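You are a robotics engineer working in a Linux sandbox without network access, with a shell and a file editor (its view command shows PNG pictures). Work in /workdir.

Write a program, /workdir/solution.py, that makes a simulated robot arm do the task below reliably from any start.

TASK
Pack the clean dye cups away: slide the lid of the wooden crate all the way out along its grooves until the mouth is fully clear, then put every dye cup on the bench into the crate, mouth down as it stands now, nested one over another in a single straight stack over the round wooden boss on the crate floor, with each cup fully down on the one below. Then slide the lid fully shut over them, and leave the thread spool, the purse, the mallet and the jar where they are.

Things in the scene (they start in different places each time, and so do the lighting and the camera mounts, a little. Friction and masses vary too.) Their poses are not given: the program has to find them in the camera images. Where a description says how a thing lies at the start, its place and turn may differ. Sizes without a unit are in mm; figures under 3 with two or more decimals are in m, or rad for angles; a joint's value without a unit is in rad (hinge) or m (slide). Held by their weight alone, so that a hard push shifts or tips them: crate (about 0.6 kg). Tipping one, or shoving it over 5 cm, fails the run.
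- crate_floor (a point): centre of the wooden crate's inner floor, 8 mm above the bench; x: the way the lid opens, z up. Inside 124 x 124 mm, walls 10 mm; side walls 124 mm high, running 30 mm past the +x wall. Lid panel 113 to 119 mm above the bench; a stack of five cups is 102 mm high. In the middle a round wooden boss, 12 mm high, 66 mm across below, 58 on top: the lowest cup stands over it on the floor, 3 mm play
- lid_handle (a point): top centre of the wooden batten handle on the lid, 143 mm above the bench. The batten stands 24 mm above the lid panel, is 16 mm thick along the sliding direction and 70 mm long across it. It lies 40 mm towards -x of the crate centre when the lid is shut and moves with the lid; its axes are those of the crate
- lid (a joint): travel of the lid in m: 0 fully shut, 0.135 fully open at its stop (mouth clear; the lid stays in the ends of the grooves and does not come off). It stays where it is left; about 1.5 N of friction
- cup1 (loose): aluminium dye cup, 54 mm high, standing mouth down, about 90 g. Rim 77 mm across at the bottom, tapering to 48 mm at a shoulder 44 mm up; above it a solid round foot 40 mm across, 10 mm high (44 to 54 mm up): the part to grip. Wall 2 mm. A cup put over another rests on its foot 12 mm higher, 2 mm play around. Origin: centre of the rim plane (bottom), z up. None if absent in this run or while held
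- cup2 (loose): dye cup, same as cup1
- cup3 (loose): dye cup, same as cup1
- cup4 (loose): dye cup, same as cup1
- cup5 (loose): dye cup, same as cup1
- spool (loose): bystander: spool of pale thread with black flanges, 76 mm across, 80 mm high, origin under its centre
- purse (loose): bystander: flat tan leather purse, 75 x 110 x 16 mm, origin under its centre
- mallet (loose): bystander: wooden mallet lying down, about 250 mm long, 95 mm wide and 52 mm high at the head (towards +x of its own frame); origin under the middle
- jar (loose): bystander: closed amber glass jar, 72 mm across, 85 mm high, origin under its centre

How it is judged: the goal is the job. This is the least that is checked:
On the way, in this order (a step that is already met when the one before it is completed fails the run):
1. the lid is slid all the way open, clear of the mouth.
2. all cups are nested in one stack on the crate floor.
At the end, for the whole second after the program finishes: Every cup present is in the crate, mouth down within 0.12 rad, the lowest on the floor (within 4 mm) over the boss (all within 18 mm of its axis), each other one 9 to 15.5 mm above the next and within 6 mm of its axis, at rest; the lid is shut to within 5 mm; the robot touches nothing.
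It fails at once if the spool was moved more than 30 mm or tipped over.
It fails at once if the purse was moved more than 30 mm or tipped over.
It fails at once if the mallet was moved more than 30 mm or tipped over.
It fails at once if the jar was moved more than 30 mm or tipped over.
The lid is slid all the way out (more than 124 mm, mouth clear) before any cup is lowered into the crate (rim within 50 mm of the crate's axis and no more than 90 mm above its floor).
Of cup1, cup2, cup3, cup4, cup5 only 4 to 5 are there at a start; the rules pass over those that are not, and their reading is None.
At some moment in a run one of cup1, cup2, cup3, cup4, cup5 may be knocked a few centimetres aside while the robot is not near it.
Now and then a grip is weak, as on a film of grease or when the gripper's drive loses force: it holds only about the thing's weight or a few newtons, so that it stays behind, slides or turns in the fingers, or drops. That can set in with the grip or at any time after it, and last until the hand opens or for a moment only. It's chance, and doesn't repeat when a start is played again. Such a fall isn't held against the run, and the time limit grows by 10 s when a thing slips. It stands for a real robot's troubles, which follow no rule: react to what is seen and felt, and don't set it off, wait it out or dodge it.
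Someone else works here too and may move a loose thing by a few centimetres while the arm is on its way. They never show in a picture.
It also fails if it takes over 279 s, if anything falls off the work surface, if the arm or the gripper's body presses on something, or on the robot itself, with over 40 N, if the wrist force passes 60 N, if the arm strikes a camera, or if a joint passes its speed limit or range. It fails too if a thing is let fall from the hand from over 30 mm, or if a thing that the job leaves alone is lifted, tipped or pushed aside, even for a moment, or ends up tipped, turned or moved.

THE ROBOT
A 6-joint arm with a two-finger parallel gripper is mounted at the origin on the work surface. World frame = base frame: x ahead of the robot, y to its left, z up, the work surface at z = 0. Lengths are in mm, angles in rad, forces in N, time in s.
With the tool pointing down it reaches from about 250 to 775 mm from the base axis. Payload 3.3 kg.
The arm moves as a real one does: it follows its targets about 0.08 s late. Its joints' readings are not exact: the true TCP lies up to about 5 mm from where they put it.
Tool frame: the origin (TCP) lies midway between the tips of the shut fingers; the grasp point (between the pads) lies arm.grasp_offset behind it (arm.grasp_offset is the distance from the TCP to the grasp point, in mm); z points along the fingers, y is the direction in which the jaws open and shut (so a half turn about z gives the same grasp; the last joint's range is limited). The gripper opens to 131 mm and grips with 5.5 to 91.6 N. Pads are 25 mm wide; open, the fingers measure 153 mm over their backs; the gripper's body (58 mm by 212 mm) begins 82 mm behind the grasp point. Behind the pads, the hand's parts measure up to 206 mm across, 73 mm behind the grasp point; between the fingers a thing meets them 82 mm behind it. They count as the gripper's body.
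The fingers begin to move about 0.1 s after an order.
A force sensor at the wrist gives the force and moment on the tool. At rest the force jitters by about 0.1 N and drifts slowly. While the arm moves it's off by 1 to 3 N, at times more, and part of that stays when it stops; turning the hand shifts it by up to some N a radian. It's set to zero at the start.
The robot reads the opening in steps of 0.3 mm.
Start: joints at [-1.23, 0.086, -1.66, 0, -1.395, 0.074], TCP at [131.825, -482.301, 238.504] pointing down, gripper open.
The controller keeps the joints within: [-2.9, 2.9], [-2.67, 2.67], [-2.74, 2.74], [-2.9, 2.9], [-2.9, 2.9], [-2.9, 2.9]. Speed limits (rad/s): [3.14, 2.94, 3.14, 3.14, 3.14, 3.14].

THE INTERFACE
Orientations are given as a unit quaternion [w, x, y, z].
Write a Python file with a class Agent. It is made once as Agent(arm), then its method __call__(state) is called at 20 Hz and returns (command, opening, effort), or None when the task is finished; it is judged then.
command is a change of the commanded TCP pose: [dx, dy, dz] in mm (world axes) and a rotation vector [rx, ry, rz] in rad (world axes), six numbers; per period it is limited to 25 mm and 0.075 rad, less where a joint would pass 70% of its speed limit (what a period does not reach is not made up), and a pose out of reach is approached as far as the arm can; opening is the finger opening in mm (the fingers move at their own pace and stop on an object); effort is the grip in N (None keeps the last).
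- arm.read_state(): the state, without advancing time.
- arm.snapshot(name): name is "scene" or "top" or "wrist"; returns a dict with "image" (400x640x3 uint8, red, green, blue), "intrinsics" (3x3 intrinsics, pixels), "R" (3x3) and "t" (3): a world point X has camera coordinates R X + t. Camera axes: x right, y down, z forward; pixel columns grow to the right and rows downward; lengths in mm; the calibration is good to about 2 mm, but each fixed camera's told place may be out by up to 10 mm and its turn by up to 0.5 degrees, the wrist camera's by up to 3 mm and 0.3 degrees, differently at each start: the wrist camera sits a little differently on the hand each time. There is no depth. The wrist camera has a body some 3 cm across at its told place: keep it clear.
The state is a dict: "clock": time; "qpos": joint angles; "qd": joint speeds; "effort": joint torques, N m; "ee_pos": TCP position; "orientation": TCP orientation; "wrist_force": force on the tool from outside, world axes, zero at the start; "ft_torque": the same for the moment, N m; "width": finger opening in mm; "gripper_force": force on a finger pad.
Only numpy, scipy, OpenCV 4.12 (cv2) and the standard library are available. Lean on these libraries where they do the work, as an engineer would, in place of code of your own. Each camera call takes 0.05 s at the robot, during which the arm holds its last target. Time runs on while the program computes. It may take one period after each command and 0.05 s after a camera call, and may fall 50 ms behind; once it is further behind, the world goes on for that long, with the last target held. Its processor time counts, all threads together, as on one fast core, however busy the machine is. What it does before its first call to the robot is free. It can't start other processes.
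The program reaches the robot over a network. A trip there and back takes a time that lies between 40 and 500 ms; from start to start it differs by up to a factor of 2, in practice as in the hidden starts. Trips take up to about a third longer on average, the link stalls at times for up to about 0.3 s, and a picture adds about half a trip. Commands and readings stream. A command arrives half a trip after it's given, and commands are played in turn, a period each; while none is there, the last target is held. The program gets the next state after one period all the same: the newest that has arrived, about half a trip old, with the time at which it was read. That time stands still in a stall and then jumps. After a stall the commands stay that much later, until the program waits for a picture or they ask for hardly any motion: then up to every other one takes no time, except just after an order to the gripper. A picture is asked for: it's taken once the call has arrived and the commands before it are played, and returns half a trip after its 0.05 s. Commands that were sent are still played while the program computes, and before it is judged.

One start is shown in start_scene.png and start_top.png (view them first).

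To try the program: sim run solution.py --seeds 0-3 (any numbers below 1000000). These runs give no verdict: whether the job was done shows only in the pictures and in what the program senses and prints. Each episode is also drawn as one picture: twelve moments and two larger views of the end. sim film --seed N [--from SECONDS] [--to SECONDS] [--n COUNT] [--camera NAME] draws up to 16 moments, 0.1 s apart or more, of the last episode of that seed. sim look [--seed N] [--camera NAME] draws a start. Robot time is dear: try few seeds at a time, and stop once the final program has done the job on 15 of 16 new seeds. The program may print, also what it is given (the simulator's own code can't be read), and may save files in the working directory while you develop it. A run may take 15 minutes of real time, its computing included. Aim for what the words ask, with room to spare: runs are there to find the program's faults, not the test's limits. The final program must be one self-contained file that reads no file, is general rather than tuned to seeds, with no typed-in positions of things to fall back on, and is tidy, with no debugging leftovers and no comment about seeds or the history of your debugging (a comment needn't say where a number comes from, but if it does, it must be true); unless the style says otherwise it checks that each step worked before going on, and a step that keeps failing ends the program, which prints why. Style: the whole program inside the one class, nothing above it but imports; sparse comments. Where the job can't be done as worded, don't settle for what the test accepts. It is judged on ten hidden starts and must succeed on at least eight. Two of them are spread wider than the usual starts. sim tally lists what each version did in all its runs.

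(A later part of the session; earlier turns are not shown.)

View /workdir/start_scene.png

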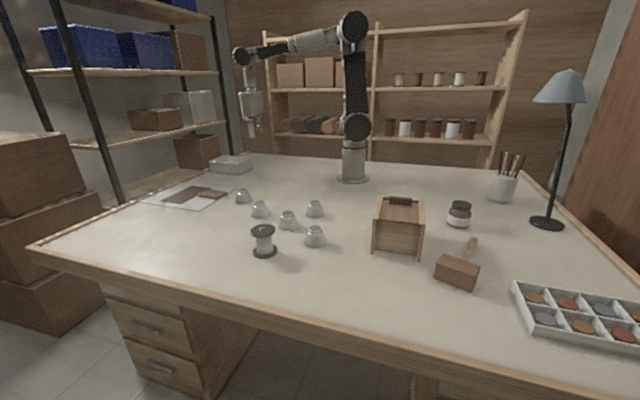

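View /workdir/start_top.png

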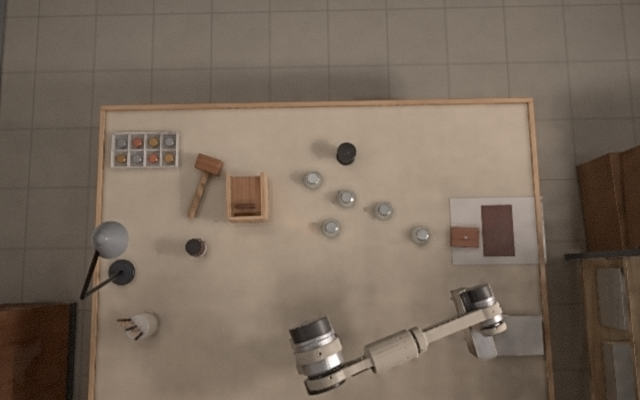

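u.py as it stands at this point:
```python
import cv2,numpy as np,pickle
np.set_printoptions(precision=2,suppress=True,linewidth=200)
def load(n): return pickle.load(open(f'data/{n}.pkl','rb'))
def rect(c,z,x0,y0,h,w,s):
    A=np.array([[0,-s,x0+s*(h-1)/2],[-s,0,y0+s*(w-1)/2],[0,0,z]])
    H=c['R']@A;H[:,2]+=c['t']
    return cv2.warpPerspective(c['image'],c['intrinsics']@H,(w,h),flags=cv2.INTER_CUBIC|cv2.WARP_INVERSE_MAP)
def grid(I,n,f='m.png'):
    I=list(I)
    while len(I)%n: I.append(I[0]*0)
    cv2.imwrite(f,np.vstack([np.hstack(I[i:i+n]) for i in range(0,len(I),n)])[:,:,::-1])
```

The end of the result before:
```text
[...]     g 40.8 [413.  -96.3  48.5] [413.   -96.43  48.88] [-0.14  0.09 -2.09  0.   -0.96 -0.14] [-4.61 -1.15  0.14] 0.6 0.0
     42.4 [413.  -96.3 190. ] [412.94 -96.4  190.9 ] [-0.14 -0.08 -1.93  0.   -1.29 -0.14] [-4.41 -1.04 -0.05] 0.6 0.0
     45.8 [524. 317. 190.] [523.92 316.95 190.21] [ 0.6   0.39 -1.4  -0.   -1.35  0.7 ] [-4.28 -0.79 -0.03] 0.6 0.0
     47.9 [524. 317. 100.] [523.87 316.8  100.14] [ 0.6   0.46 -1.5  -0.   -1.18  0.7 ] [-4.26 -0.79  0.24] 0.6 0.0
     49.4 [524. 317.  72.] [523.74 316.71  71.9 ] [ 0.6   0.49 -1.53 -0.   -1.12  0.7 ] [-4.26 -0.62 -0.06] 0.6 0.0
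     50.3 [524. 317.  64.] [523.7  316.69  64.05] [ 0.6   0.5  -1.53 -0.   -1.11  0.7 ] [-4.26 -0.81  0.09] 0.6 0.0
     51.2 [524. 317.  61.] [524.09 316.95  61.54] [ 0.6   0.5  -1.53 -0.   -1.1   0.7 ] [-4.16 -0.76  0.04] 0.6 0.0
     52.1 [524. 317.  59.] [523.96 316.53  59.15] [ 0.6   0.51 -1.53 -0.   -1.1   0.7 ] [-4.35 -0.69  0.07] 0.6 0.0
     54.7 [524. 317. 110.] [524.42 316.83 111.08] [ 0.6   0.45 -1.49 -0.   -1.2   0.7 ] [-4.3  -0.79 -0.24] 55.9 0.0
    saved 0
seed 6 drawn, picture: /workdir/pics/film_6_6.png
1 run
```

```bash
cd /workdir; python3 -c "
from u import *
P,L=load('m0');print(len(P))
grid([c['image'] for c in P[:15]],3)
grid([c['image'] for c in P[15:]],3,'m2.png')
"
```

View /workdir/m.png

```text
23
```

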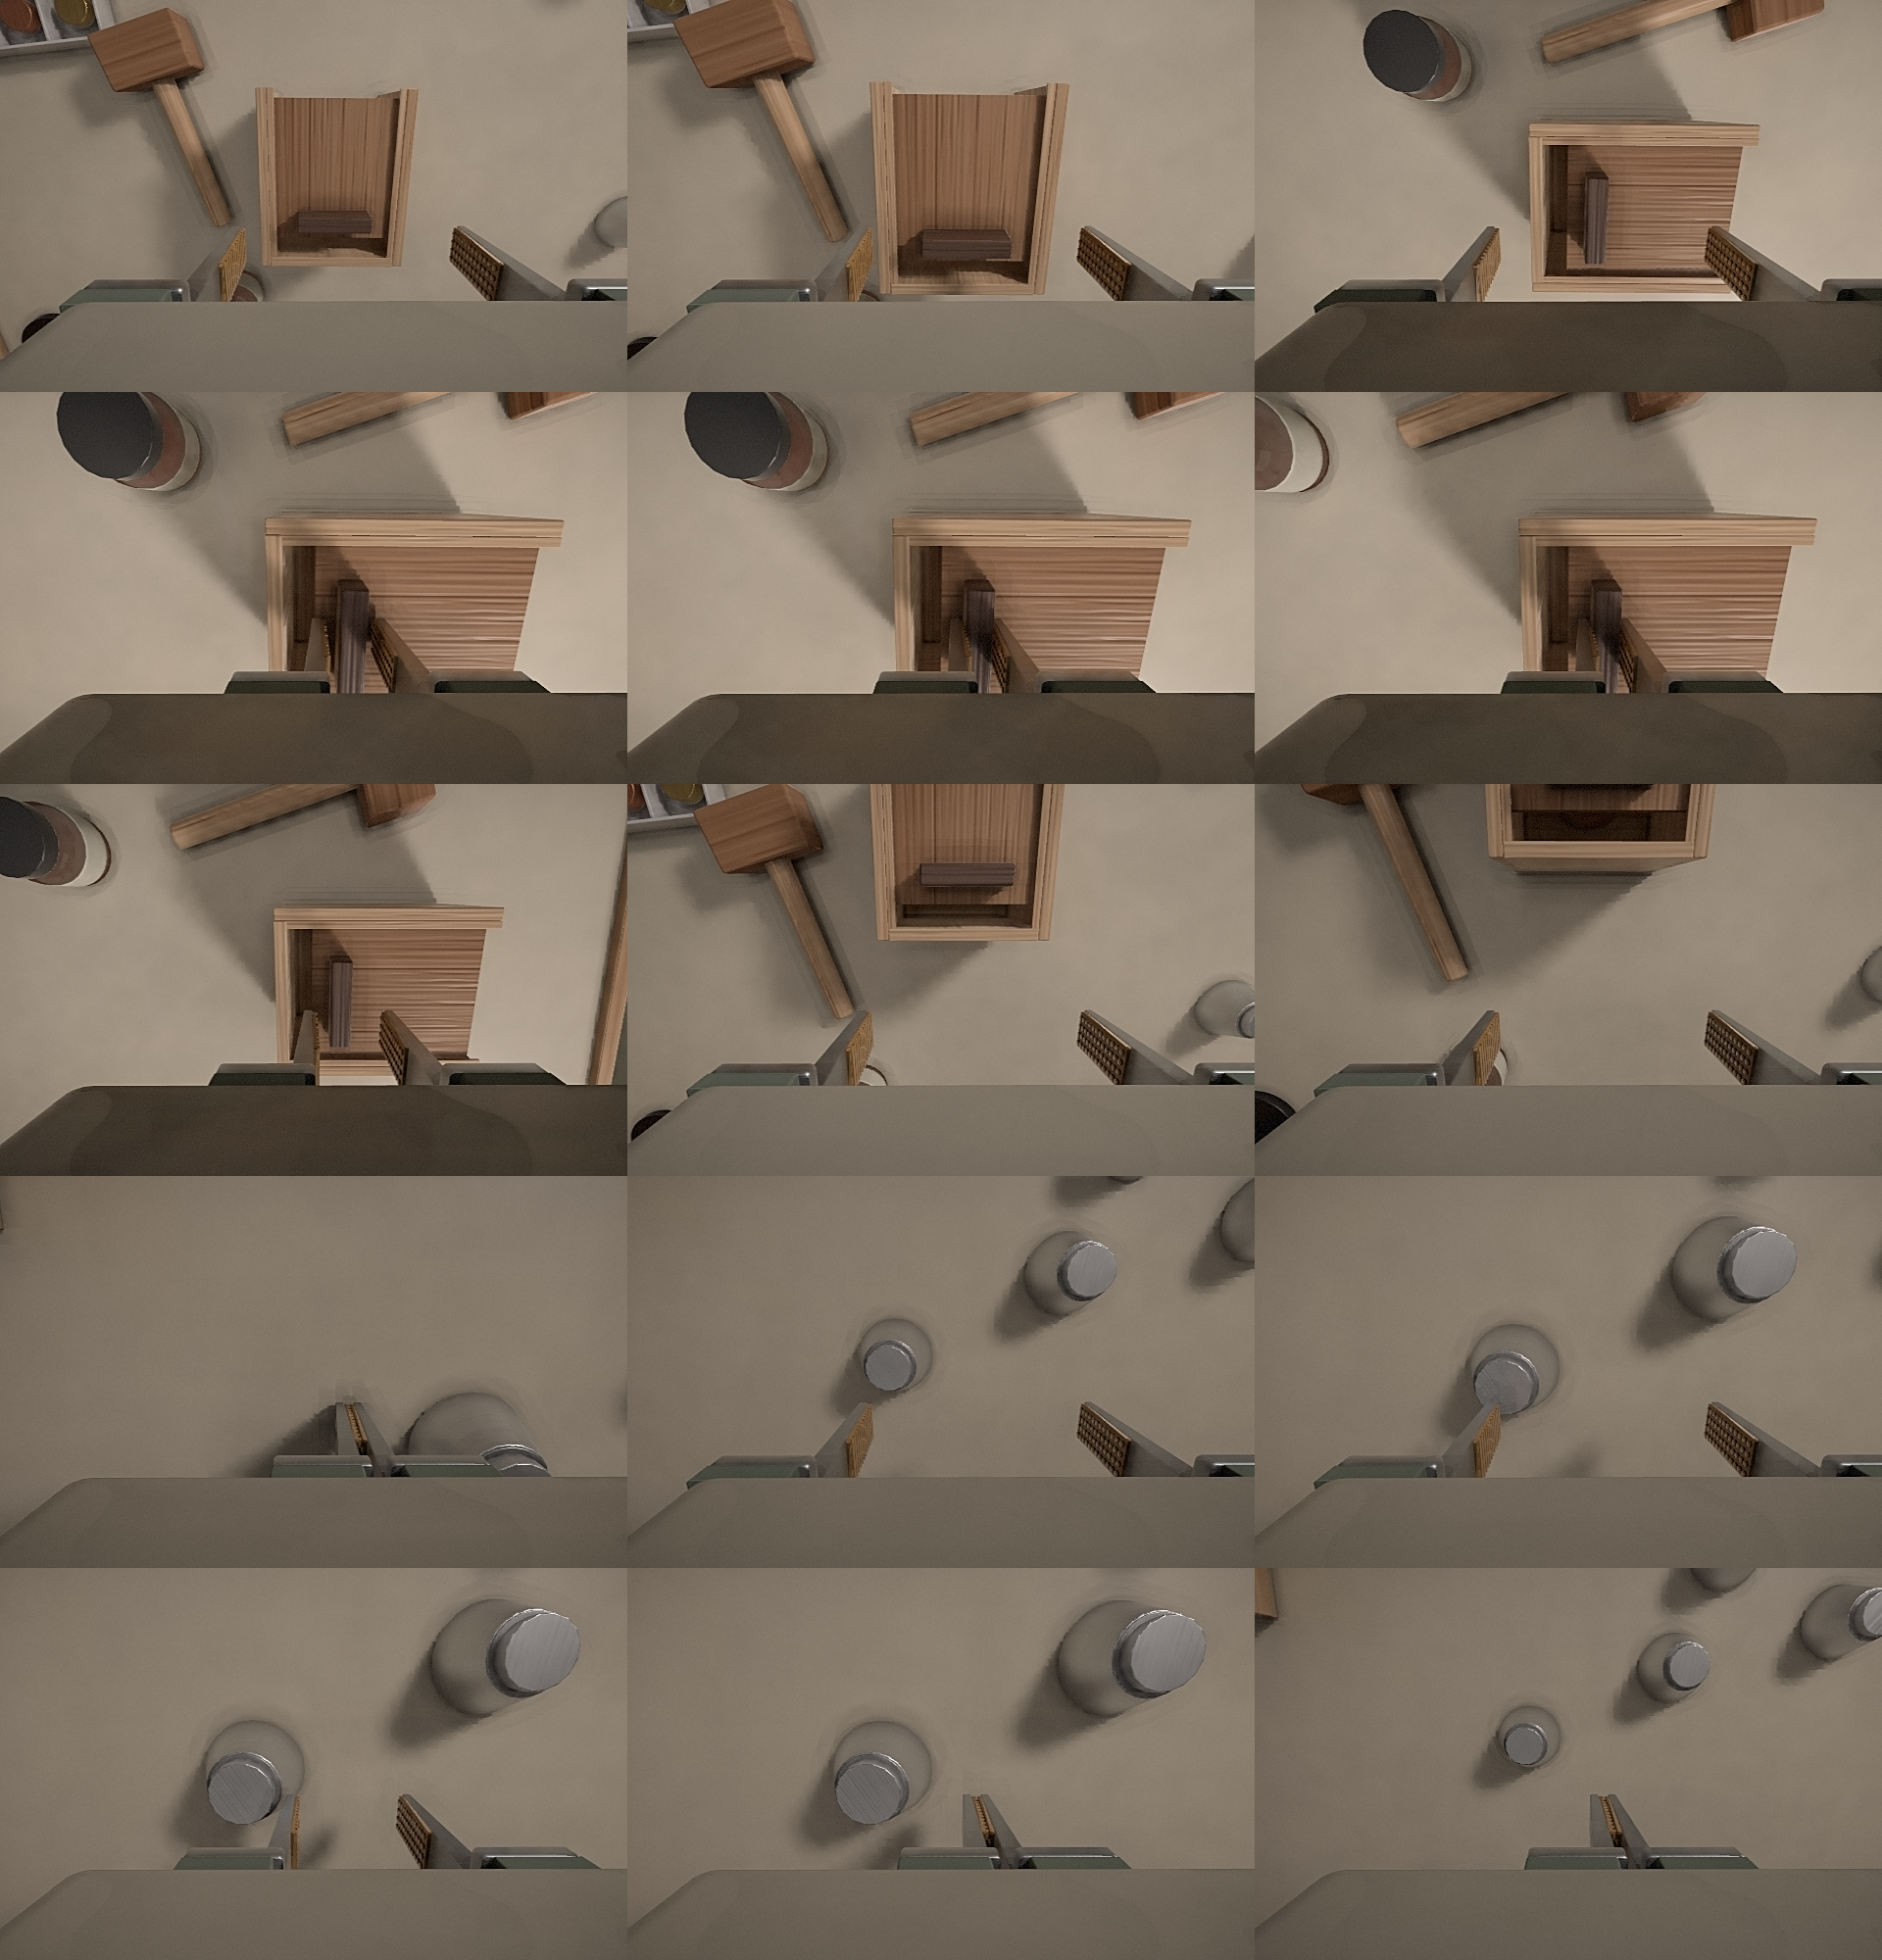

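```bash
cd /workdir; cat >> u.py <<'E'
def rect2(c,z,x0,y0,yaw,n,s,g=1):
    co,si=np.cos(yaw),np.sin(yaw);Rz=np.array([[co,-si,0],[si,co,0],[0,0,1]])
    A=Rz@np.array([[0,-s,s*n/2],[-s,0,s*n/2],[0,0,z]]);A[:2,2]+=[x0,y0]
    H=c['R']@A;H[:,2]+=c['t']
    return cv2.convertScaleAbs(cv2.warpPerspective(c['image'],c['intrinsics']@H,(n,n),flags=cv2.INTER_CUBIC|cv2.WARP_INVERSE_MAP),alpha=g)
E
python3 -c "
from u import *
P,L=load('m0')
I=[rect2(P[i],124,524,317,-.096,900,.25,1.3) for i in (1,2)]+[rect2(P[1],143,524,317,-.096,900,.25,1.3)]
I.append(cv2.resize(P[11]['image'][130:255,190:315],(900,900),interpolation=cv2.INTER_CUBIC))
for im in I[:3]:
  for k in range(50,900,40):
    for j in range(50,900,40): cv2.circle(im,(k,j),1,(0,255,0) if 450 not in (k,j) else (0,0,255),-1)
grid(I,2)
# pad corners
from scipy.spatial.transform import Rotation as Ro
P,L=load('s0');c=P[4];st=c['st'];Rt=Ro.from_quat(st['orientation'],scalar_first=True).as_matrix()
for X in ([12.5,65.6,0],[-12.5,65.6,0],[12.5,65.6,-50],[12.5,68,-50],[12.5,-65.6,0],[-12.5,-65.6,0],[12.5,-65.6,-50],[-12.5,65.6,-40]):
    u=c['intrinsics']@(c['R']@(Rt@X+st['ee_pos'])+c['t']);u=u[:2]/u[2];print(X,u,(u-[365 if X[1]>0 else 185,220]+.5)*6)
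print(Rt.T@c['R'].T)
q=np.array([s['qpos'] for s in load('m0')[1]+L]);p=np.array([s['ee_pos'] for s in load('m0')[1]+L])
A=np.c_[np.ones(len(q)),np.sin(q[:,1]),np.cos(q[:,1]),np.sin(q[:,1]-q[:,2]),np.cos(q[:,1]-q[:,2])]
r=p[:,0]*np.cos(q[:,0])+p[:,1]*np.sin(q[:,0]);print(np.linalg.lstsq(A,np.c_[r,p[:,2]])[:2],np.mean(p[:,1]*np.cos(q[:,0])-p[:,0]*np.sin(q[:,0])))
"
```

View /workdir/m.png

```text
[12.5, 65.6, 0] [458.01 229.35] [561.05  59.11]
[-12.5, 65.6, 0] [453.18 265.66] [532.06 276.93]
[12.5, 65.6, -50] [504.85 267.64] [842.1  288.86]
[12.5, 68, -50] [509.96 267.65] [872.76 288.89]
[12.5, -65.6, 0] [247.79 229.15] [379.72  57.9 ]
[-12.5, -65.6, 0] [250.01 265.44] [393.07 275.63]
[12.5, -65.6, -50] [225.72 267.34] [247.29 287.06]
[-12.5, 65.6, -40] [485.74 301.78] [727.46 493.65]
[[ 0.   -0.96 -0.27]
 [ 1.    0.   -0.  ]
 [ 0.   -0.27  0.96]]
(array([[ -4.29, -69.92],
       [389.89,   0.04],
       [ -1.59, 392.06],
       [478.61,   0.31],
       [ -2.05, 472.07]]), array([1175.96,    1.08])) -36.97167493130209
```

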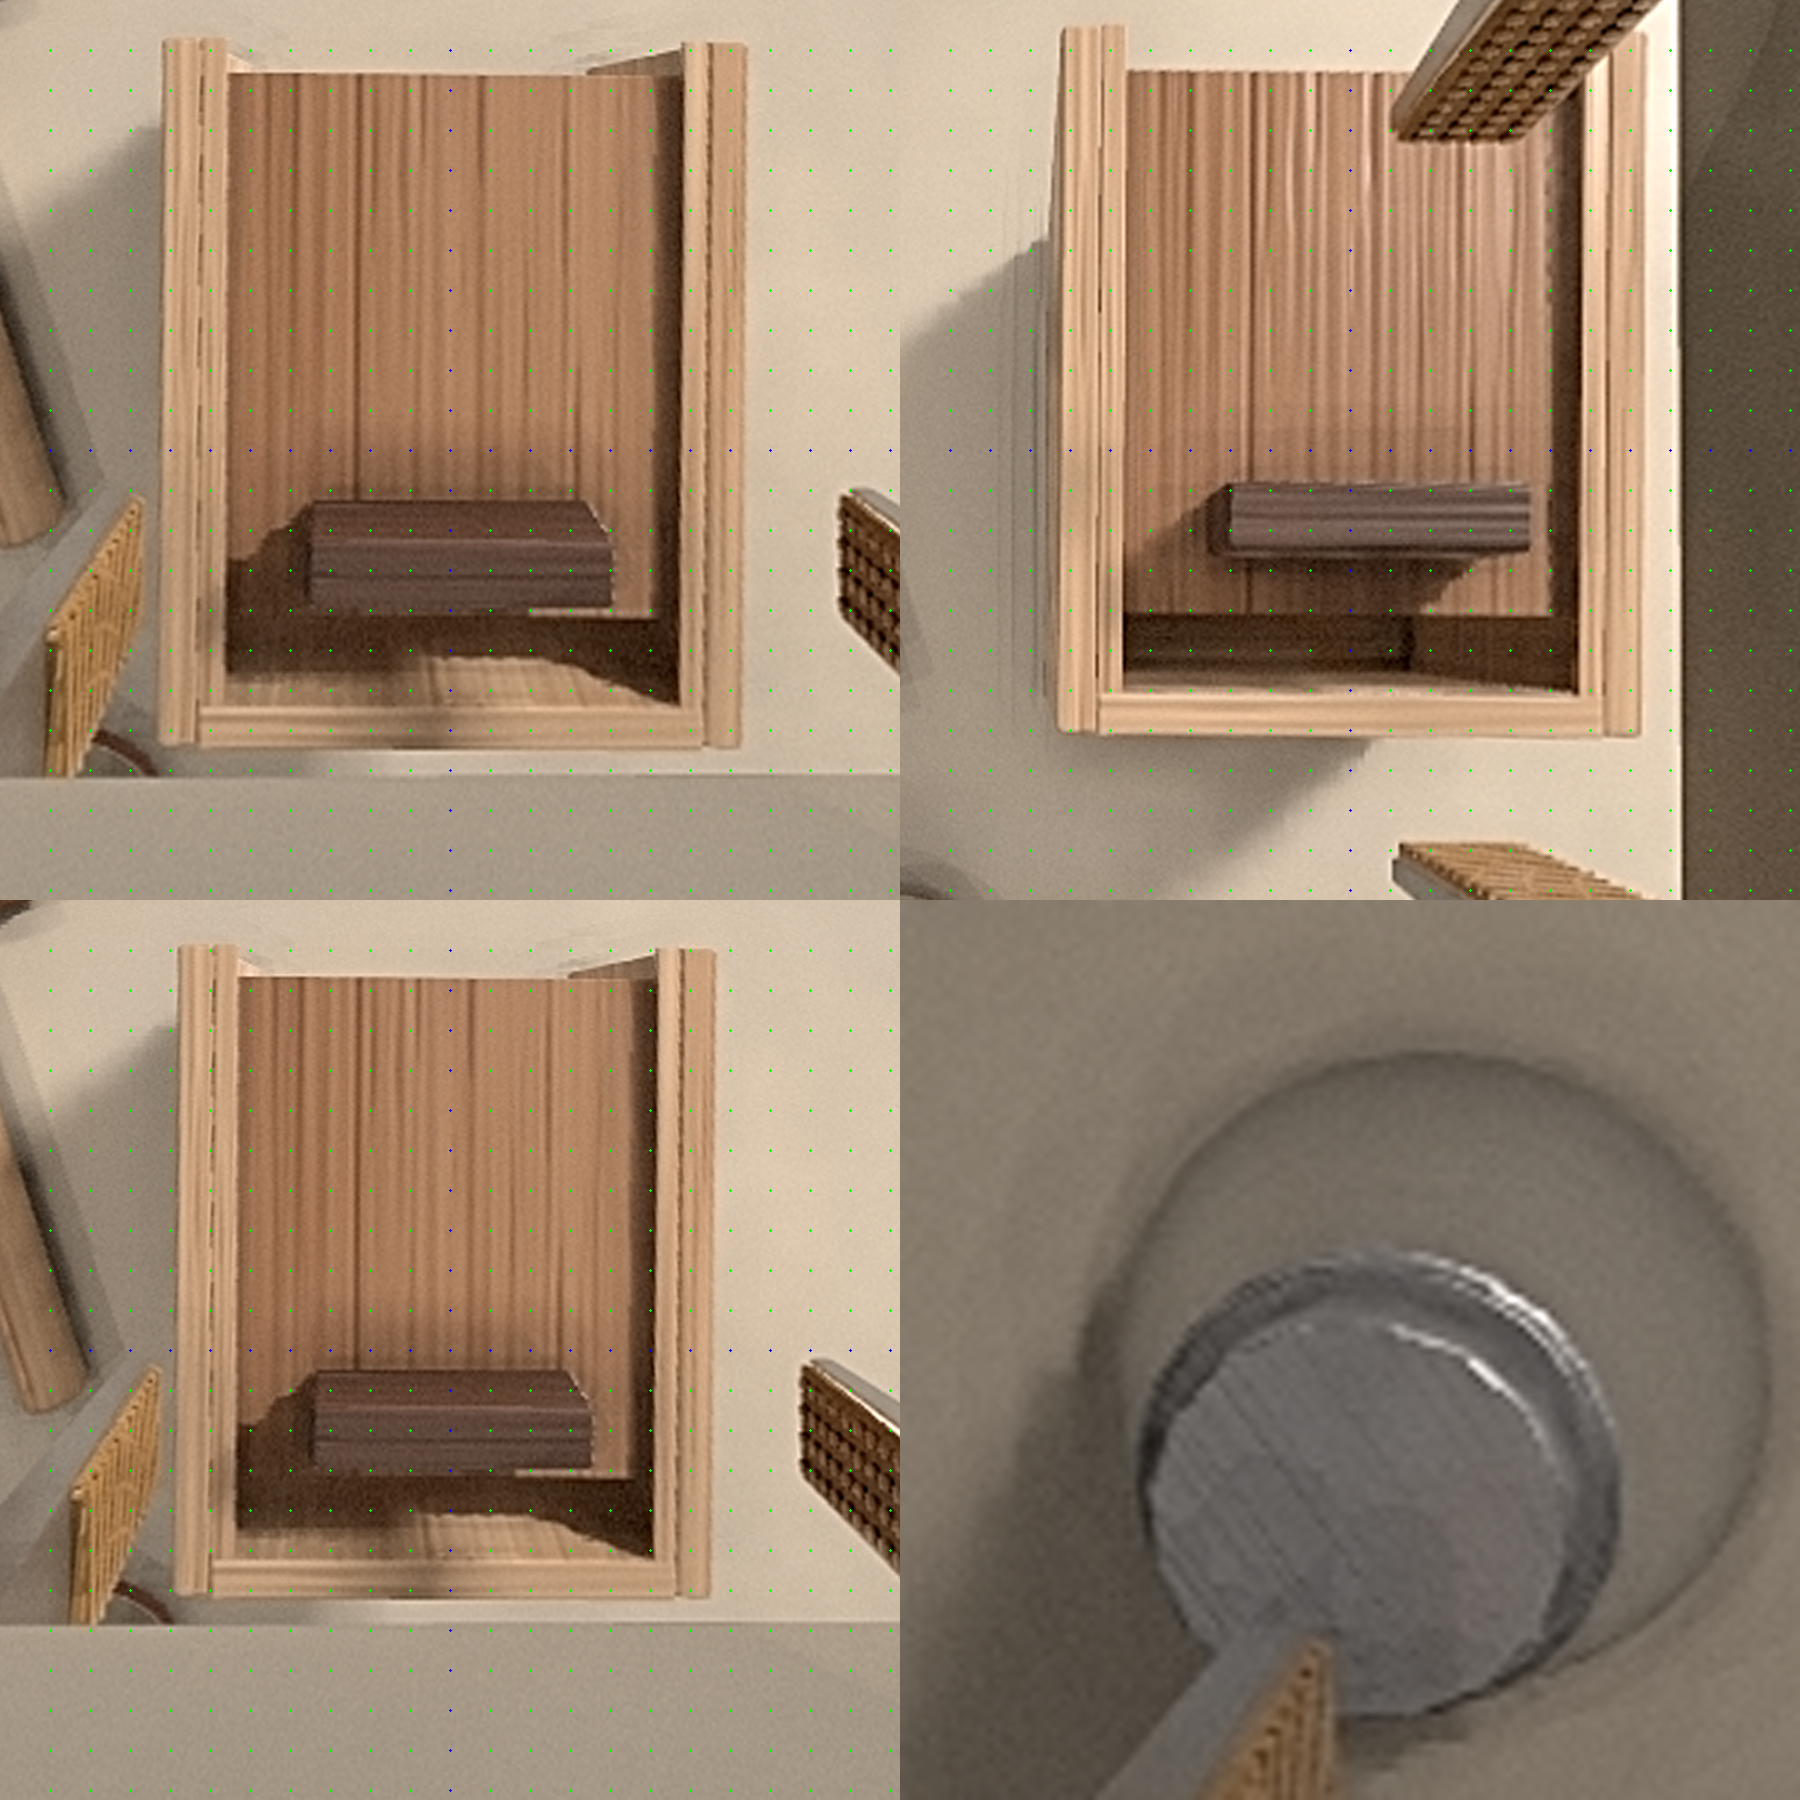

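```bash
cd /workdir; cat > vis.py <<'E'
import itertools

import cv2
import numpy as np
from scipy.optimize import minimize
from scipy.spatial.transform import Rotation


class Agent:
    UP = np.array([0.0, 0.0, 1.0])
    WALL, PANEL, HANDLE, FLOOR, TRAVEL = 124.0, 119.0, 143.0, 8.0, 135.0
    RIM, SHOULDER, FOOT = (38.5, 0.0), (24.0, 44.0), (19.7, 54.0)  # radius, height

    # ---------------------------------------------------------------- vision

    def make_view(self, shot, hand=None):
        """Camera model plus colour structure tensors, sharp and blurred; hand is (position, rotation, opening)."""
        R, eye = shot["R"], -shot["R"].T @ shot["t"]
        if hand:
            eye = eye + hand[1].apply(self.mount)
        log = np.log(shot["image"].astype(np.float32) + 12)
        r, g, b = cv2.split(log)
        colour = cv2.merge([(r + g + b) / 3, 2 * (r - b), 2 * (r - g)])
        view = {"KR": shot["intrinsics"] @ R, "eye": eye, "colour": colour, "edges": []}
        free = np.zeros(r.shape, np.uint8)
        free[2:-2, 2:-2] = 1
        if hand:
            half = hand[2] / 2
            boxes = [((-29, 29), (-106, 106), (-120, -93))]
            for side in (-1, 1):
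                boxes.append(((-13, 13), (side * half, side * (half + 9)), (-84, 0)))
                boxes.append(((-16, 16), (side * (half - 3), side * (half + 38)), (-93, -84)))
            hidden = np.zeros_like(free)
            for box in boxes:
                corners = self.project(view, hand[0] + hand[1].apply(list(itertools.product(*box))))
                cv2.fillConvexPoly(hidden, cv2.convexHull(corners.round().astype(np.int32)), 1)
            free[cv2.dilate(hidden, np.ones((9, 9), np.uint8)) > 0] = 0
        view["free"] = free
        for sigma in (0.7, 1.8):
            smooth = cv2.GaussianBlur(colour, (0, 0), sigma)
            gx, gy = (cv2.Sobel(smooth, cv2.CV_32F, dx, 1 - dx, scale=sigma * 12) for dx in (1, 0))
            tensor = [cv2.transform(p, np.ones((1, 3))) * free for p in (gx * gx, gx * gy, gy * gy)]
            view["edges"].append(cv2.merge(tensor + [free.astype(np.float32)]))
        return view

    @staticmethod
    def project(view, points):
        h = (points - view["eye"]) @ view["KR"].T
        return h[..., :2] / h[..., 2:]

    @staticmethod
    def sample(image, pixels, mode=cv2.INTER_LINEAR):
        flat = pixels.reshape(-1, 2).astype(np.float32)
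        rows = np.resize(flat, (len(flat) // 256 + 1, 256, 2))
        values = cv2.remap(image, rows, None, mode).reshape(rows.size // 2, -1)
        return values[:len(flat)].reshape(*pixels.shape[:-1], -1)

    def support(self, view, model, poses, level):
        """Evidence for an edge along each model point, and each point's weight, for many poses at once."""
        points, tangents, weight = model(np.atleast_2d(poses), view["eye"])
        pixels = self.project(view, points)
        d = self.project(view, points + tangents) - pixels
        tx, ty = np.moveaxis(d / (np.linalg.norm(d, axis=-1, keepdims=True) + 1e-9), -1, 0)
        mode = cv2.INTER_LINEAR if level else cv2.INTER_CUBIC
        xx, xy, yy, free = np.moveaxis(self.sample(view["edges"][level], pixels, mode), -1, 0)
        along = np.maximum(xx * tx * tx + 2 * xy * tx * ty + yy * ty * ty, 0)
        across = np.maximum(xx + yy - along, 0)
        return (np.log1p(across) - np.log1p(along)) / 2, weight * np.ones_like(free), free

    def score(self, views, model, poses, level=0):
        total = 0
        for view in views:
            evidence, weight, _ = self.support(view, model, poses, level)
            total = total + (evidence * weight).sum(-1) / weight.sum(-1)
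        return total / len(views)

    def scores(self, views, model, poses, level):
        return np.concatenate([self.score(views, model, poses[i:i + 1000], level) for i in range(0, len(poses), 1000)])

    @staticmethod
    def grid(centre, spans, steps):
        axes = [c + d * np.arange(-round(s / d), round(s / d) + 1) for c, s, d in zip(centre, spans, steps)]
        return np.stack(np.meshgrid(*axes, indexing="ij"), -1).reshape(-1, len(axes))

    def refine(self, views, model, pose, steps, level=0):
        """Climb to the nearest best fit, varying the pose entries that have a non-zero step."""
        basis = np.diag(steps)[np.nonzero(steps)[0]]
        n = len(basis)
        fit = minimize(lambda u: -self.score(views, model, pose + u @ basis, level)[0], np.zeros(n),
                       method="Nelder-Mead",
                       options={"initial_simplex": np.vstack([np.zeros(n), np.eye(n)]) - 1 / (n + 1),
                                "xatol": 0.05, "fatol": 1e-3, "maxfev": 300})
        return pose + fit.x @ basis, -fit.fun

    def crate_model(self, poses, eye):
        """Pose: x, y, bench height, yaw, lid travel."""
        lines = [((-72, -70), (-72, 70), self.WALL, 0, 14), ((-62, -54), (-62, 54), self.WALL, 0, 10),
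                 ((-62, -50), (-62, 50), self.PANEL, 1, 10), ((75, -50), (75, 50), self.PANEL, 1, 10)]
        for s in (-1, 1):
            lines += [((-70, 72 * s), (100, 72 * s), self.WALL, 0, 16), ((-60, 56 * s), (100, 56 * s), self.WALL, 0, 16),
                      ((102, 57 * s), (102, 71 * s), self.WALL, 0, 5),
                      ((8 * s - 40, -33), (8 * s - 40, 33), self.HANDLE, 1, 8),
                      ((-46, 35 * s), (-34, 35 * s), self.HANDLE, 1, 3)]
        if not hasattr(self, "_crate"):
            self._crate = np.array([[*p, z, *np.subtract(b, a) / np.hypot(*np.subtract(b, a)), moves]
                                    for a, b, z, moves, n in lines for p in np.linspace(a, b, n)]).T
        x, y, z, tx, ty, moves = self._crate
        px, py, pz, yaw, lid = poses.T[..., None]
        turn = np.exp(1j * yaw)
        xy, t = px + 1j * py + turn * (x + moves * lid + 1j * y), turn * (tx + 1j * ty)
        return np.stack([xy.real, xy.imag, pz + z], -1), np.stack([t.real, t.imag, 0 * t.real], -1), 1.0

    def cup_model(self, poses, eye, n=24):
        """Pose: centre of the foot's top face, then the rotation vector (x, y) that tilts the axis from upright."""
        frames = Rotation.from_rotvec(np.c_[poses[:, 3:], np.zeros(len(poses))]).as_matrix()
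        ex, ey, axis = (frames[:, None, :, i] for i in range(3))
        angle = np.linspace(0, 2 * np.pi, n, endpoint=False)[:, None] + 0.1
        radial, tangent = np.cos(angle) * ex + np.sin(angle) * ey, np.cos(angle) * ey - np.sin(angle) * ex
        foot, shoulder, rim = (poses[:, None, :3] + r * radial + (h - self.FOOT[1]) * axis
                               for r, h in (self.FOOT, self.SHOULDER, self.RIM))

        def facing(points, normal):
            sight = eye - points
            return np.clip((sight * normal).sum(-1) / np.linalg.norm(sight, axis=-1) * 10 + 1, 0, 1)

        cone = 0.95 * radial + 0.31 * axis
        weight = [np.maximum(facing(foot, axis), facing(foot, radial)), 0.6 * facing(shoulder, cone),
                  np.maximum(facing(rim, cone), facing(rim, -axis))]
        return np.concatenate([foot, shoulder, rim], 1), np.tile(tangent, (1, 3, 1)), np.concatenate(weight, 1)

    def spot_crate(self, view):
        """Rough crate pose from the overhead camera: the best outline among the reddish patches."""
        cells = self.grid((400, 0, self.PANEL), (400, 800, 0), (8, 8, 1))
        red = self.sample(view["colour"], self.project(view, cells))[:, 1]
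        red = cv2.blur(np.minimum(red - np.median(red), 0.6).reshape(101, 201), (15, 15))
        peaks = (red == cv2.dilate(red, np.ones((15, 15)))).ravel() & (np.hypot(*cells[:, :2].T) < 800)
        fits = []
        for x, y, _ in cells[peaks][np.argsort(-red.ravel()[peaks])[:3]]:
            poses = self.grid((x, y, 0, 0, 10), (30, 30, 0, np.pi, 0), (7.5, 7.5, 1, 0.13, 1))
            for best in poses[np.argsort(-self.scores([view], self.crate_model, poses, 0))[:3]]:
                fits.append(self.refine([view], self.crate_model, best, (4, 4, 0, 0.05, 8)))
        return max(fits, key=lambda f: f[1])

    def fit_crate(self, views, guess, spread, lid_spread):
        pose = guess
        searches = [((spread, spread, 0, spread / 350, 0), (2.5, 2.5, 1, 0.03, 1)), ((0, 0, 0, 0, lid_spread), (1,) * 5)]
        for spans, steps in searches:
            poses = self.grid(pose, spans, steps)
            pose = poses[np.argmax(self.scores(views, self.crate_model, poses, 1))]
        pose, _ = self.refine(views, self.crate_model, pose, (2, 2, 4, 0.02, 2), 1)
        return self.refine(views, self.crate_model, pose, (1, 1, 2, 0.01, 1))

    def spot_cups(self, view, centre, spans, step, level, count):
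        """The best few separate upright-cup fits around a point."""
        poses = self.grid((*centre, 0, 0), (*spans, 0, 0, 0), (step, step, 1, 1, 1))
        poses = poses[np.hypot(*poses[:, :2].T) < 830]
        r, b = view["colour"][..., 1], None
        tint = self.sample(cv2.blur(r, (3, 3)), self.project(view, poses[:, :3]))[:, 0]
        poses = poses[tint < np.median(r[::4, ::4]) - 0.08]
        if not len(poses):
            return []
        scores, fits = self.scores([view], self.cup_model, poses, level), []
        while len(fits) < count and scores.max() > 0:
            best = poses[np.argmax(scores)]
            fits.append(self.refine([view], self.cup_model, best, (step / 2, step / 2, 0, 0, 0)))
            scores[np.linalg.norm(poses - best, axis=1) < 45] = 0
        return fits
E
cat >> u.py <<'E'
from scipy.spatial.transform import Rotation as Ro
def mk(a,c):
    if not hasattr(a,'mount'): a.mount=np.zeros(3)
    st=c['st']
    return a.make_view(c,(st['ee_pos'],Ro.from_quat(st['orientation'],scalar_first=True),st['width']) if c['name']=='wrist' else None)
def draw(a,c,v,items,k=1):
    im=cv2.resize(c['image'],None,fx=k,fy=k,interpolation=cv2.INTER_CUBIC)
    im[cv2.resize(v['free'],None,fx=k,fy=k)==0,2]=120
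    for m,p,*t in items:
        pts,_,w=m(np.atleast_2d(p),v['eye']);u=(a.project(v,pts)[0]+.5)*k-.5
        for q,ww in zip(u,(w*np.ones((1,len(u))))[0]):
            if ww>.3: cv2.circle(im,tuple(int(round(x)) for x in q),k//2,(0,255,0),-1)
        if t: cv2.putText(im,t[0],tuple(int(x) for x in u[0]),0,.4*k**.5,(255,255,0))
    return im
E
for s in $(seq 8 39); do sim look --seed $s --camera top >/dev/null; done; ls pics | wc -l
cat > t1.py <<'E'
from u import *
from vis import Agent
import time
a=Agent();a.mount=np.zeros(3)
c0=load('s0')[0][0];I=[]
for i in list(range(1,9))+list(range(10,42)):
    c=dict(c0);c['image']=cv2.imread(f'pics/look_{i}.png')[:,:,::-1].copy();t=time.time()
    v=mk(a,c);p,s=a.spot_crate(v);t1=time.time()
    cu=a.spot_cups(v,(400,0,54),(400,800),4,0,9)
    print(i,p,round(s,2),np.array(sorted([f[1] for f in cu])[::-1]),round(t1-t,2),round(time.time()-t1,2))
    I.append(draw(a,c,v,[(a.crate_model,p)]+[(a.cup_model,q,'%.2f'%s) for q,s in cu])[90:340,80:560])
grid(I[:24],4);grid(I[24:],4,'m2.png')
E
python3 t1.py
```

View /workdir/m.png

```text
46
1 [630.93 129.73   0.    -0.28  17.15] 1.72 [1.48 1.08 1.07 1.04 1.04 1.01 1.   0.92 0.71] 0.28 0.14
2 [444.89 299.5    0.     0.17  -7.02] 1.51 [1.58 1.43 1.28 1.18 1.12 1.06 0.88 0.79 0.74] 0.23 0.14
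3 [606.56 286.8    0.    -0.26   9.69] 1.6 [1.57 1.23 1.2  1.16 1.04 1.01 1.01 0.87 0.78] 0.28 0.15
4 [581.61 298.09   0.    -0.04  12.8 ] 1.57 [1.66 1.32 1.27 1.16 1.16 1.13 1.07 0.98 0.96] 0.23 0.15
5 [444.95 156.06   0.    -0.27  11.24] 1.57 [1.54 1.27 1.14 1.12 1.09 1.07 1.01 0.85 0.74] 0.25 0.15
6 [615.01 186.14   0.    -0.15   1.36] 1.39 [1.52 1.16 1.11 1.08 1.02 1.   0.98 0.84 0.79] 0.25 0.14
7 [532.6  314.5    0.    -0.13  11.77] 1.38 [1.36 1.24 1.18 1.11 1.1  1.09 0.67 0.58 0.5 ] 0.24 0.13
8 [570.27 156.97   0.    -0.21   1.29] 1.63 [1.61 1.41 1.23 1.16 1.15 1.14 0.8  0.74 0.73] 0.23 0.14
10 [536.39 225.58   0.     0.05  16.95] 1.78 [1.52 1.2  1.11 1.09 1.06 1.03 1.01 0.83 0.69] 0.24 0.15
11 [492.28 267.2    0.     0.09  16.08] 1.59 [1.6  1.09 1.02 1.01 0.99 0.97 0.79 0.74 0.69] 0.24 0.14
12 [582.91 209.26   0.    -0.27   6.66] 1.44 [1.46 1.27 1.15 1.1  1.02 0.97 0.83 0.74 0.63] 0.23 0.14
13 [474.98 127.57   0.    -0.29  -1.46] 1.53 [1.67 1.28 1.27 1.13 1.13 1.09 1.06 0.76 0.73] 0.22 0.14
14 [433.05 200.98   0.    -0.23  -6.25] 1.5 [1.75 1.28 1.11 0.93 0.9  0.86 0.81 0.78 0.77] 0.24 0.13
15 [522.02 365.6    0.    -0.16   1.51] 1.27 [1.42 1.14 1.1  1.07 0.99 0.7  0.63 0.62 0.61] 0.24 0.14
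16 [637.39 192.12   0.     0.1    6.69] 1.64 [1.59 1.36 1.27 1.22 1.1  1.09 1.09 0.75 0.7 ] 0.24 0.16
17 [524.73 184.07   0.    -0.3   11.61] 1.34 [1.49 1.47 1.19 1.13 0.74 0.71 0.69 0.68 0.63] 0.24 0.14
18 [531.11 325.79   0.    -0.14  15.1 ] 1.24 [1.75 1.27 1.26 1.23 1.19 1.09 1.09 0.84 0.75] 0.24 0.13
19 [575.61 235.79   0.    -0.15   3.15] 1.5 [1.49 1.45 1.4  1.28 1.2  1.17 1.16 0.79 0.75] 0.23 0.13
20 [598.42 260.66   0.    -0.3   11.71] 1.2 [1.7  1.5  1.15 1.12 1.11 1.02 0.86 0.71 0.65] 0.24 0.15
21 [547.57 185.21   0.    -0.28   0.92] 1.5 [1.52 1.37 1.37 1.31 1.22 1.17 0.82 0.63 0.6 ] 0.26 0.14
22 [485.2  359.03   0.    -0.05   3.56] 1.48 [1.71 1.27 1.23 1.2  1.19 1.09 1.06 0.85 0.72] 0.23 0.14
23 [446.38 226.49   0.    -0.24  10.75] 1.46 [1.57 1.45 1.23 1.19 1.15 1.14 0.82 0.65 0.61] 0.23 0.16
24 [544.25 270.97   0.     0.03   5.42] 1.58 [1.31 1.25 1.23 1.21 1.09 0.87 0.87 0.69 0.63] 0.24 0.13
25 [669.59 151.18   0.    -0.28  13.4 ] 1.61 [1.62 1.44 1.34 1.29 1.23 1.23 0.85 0.78 0.72] 0.22 0.14
26 [566.04 160.     0.    -0.08  11.06] 1.6 [1.55 1.37 1.17 1.16 1.14 1.11 1.07 0.94 0.79] 0.23 0.14
27 [505.46 170.82   0.    -0.1   -0.25] 1.39 [1.48 1.12 1.02 1.   0.94 0.88 0.71 0.71 0.68] 0.23 0.14
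28 [642.59 185.98   0.     0.02   8.58] 1.54 [1.59 1.22 1.18 1.15 1.12 1.08 1.06 0.76 0.72] 0.23 0.17
29 [611.44 178.35   0.    -0.16  18.9 ] 1.62 [1.62 1.17 1.13 1.1  1.07 1.03 0.94 0.87 0.75] 0.23 0.15
30 [624.82 173.82   0.    -0.3    1.05] 1.57 [1.6  1.28 1.18 1.12 1.08 1.05 1.04 0.86 0.76] 0.23 0.14
31 [418.78 213.31   0.    -0.15   9.23] 1.41 [1.34 1.33 1.32 1.22 1.17 1.02 0.93 0.76 0.74] 0.24 0.14
32 [546.33 214.9    0.     0.    12.13] 1.5 [1.49 1.21 1.15 1.1  1.09 1.01 0.82 0.79 0.74] 0.23 0.14
33 [550.49 297.82   0.    -0.1   11.73] 1.69 [1.63 1.38 1.24 1.21 1.1  1.07 1.02 0.81 0.7 ] 0.25 0.16
34 [563.19 163.64   0.    -0.14  13.25] 1.64 [1.54 1.32 1.3  1.25 1.23 1.11 0.9  0.76 0.76] 0.26 0.15
35 [568.78 275.33   0.    -0.2   12.34] 1.5 [1.66 1.62 1.59 1.49 1.27 1.17 0.85 0.74 0.64] 0.24 0.15
36 [590.56 357.84   0.    -0.01   4.46] 1.48 [1.32 1.28 1.18 1.14 1.11 1.   0.65 0.63 0.59] 0.25 0.14
37 [461.17 161.7    0.     0.17  -0.79] 1.28 [1.1  1.07 1.06 1.05 1.03 0.77 0.69 0.6  0.5 ] 0.26 0.14
38 [552.48 345.38   0.    -0.13  13.44] 1.49 [1.57 1.31 1.27 1.2  1.14 1.03 0.85 0.61 0.6 ] 0.25 0.16
39 [549.35 110.36   0.     0.06   4.29] 1.66 [1.58 1.29 1.29 1.28 1.17 1.16 0.83 0.75 0.7 ] 0.24 0.15
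40 [584.75 147.17   0.    -0.01  17.67] 1.34 [1.62 1.05 1.01 0.98 0.97 0.92 0.81 0.78 0.65] 0.24 0.14
41 [553.9  269.84   0.    -0.15  10.53] 1.53 [1.61 1.56 1.41 1.23 1.16 1.1  0.83 0.69 0.69] 0.24 0.15
```

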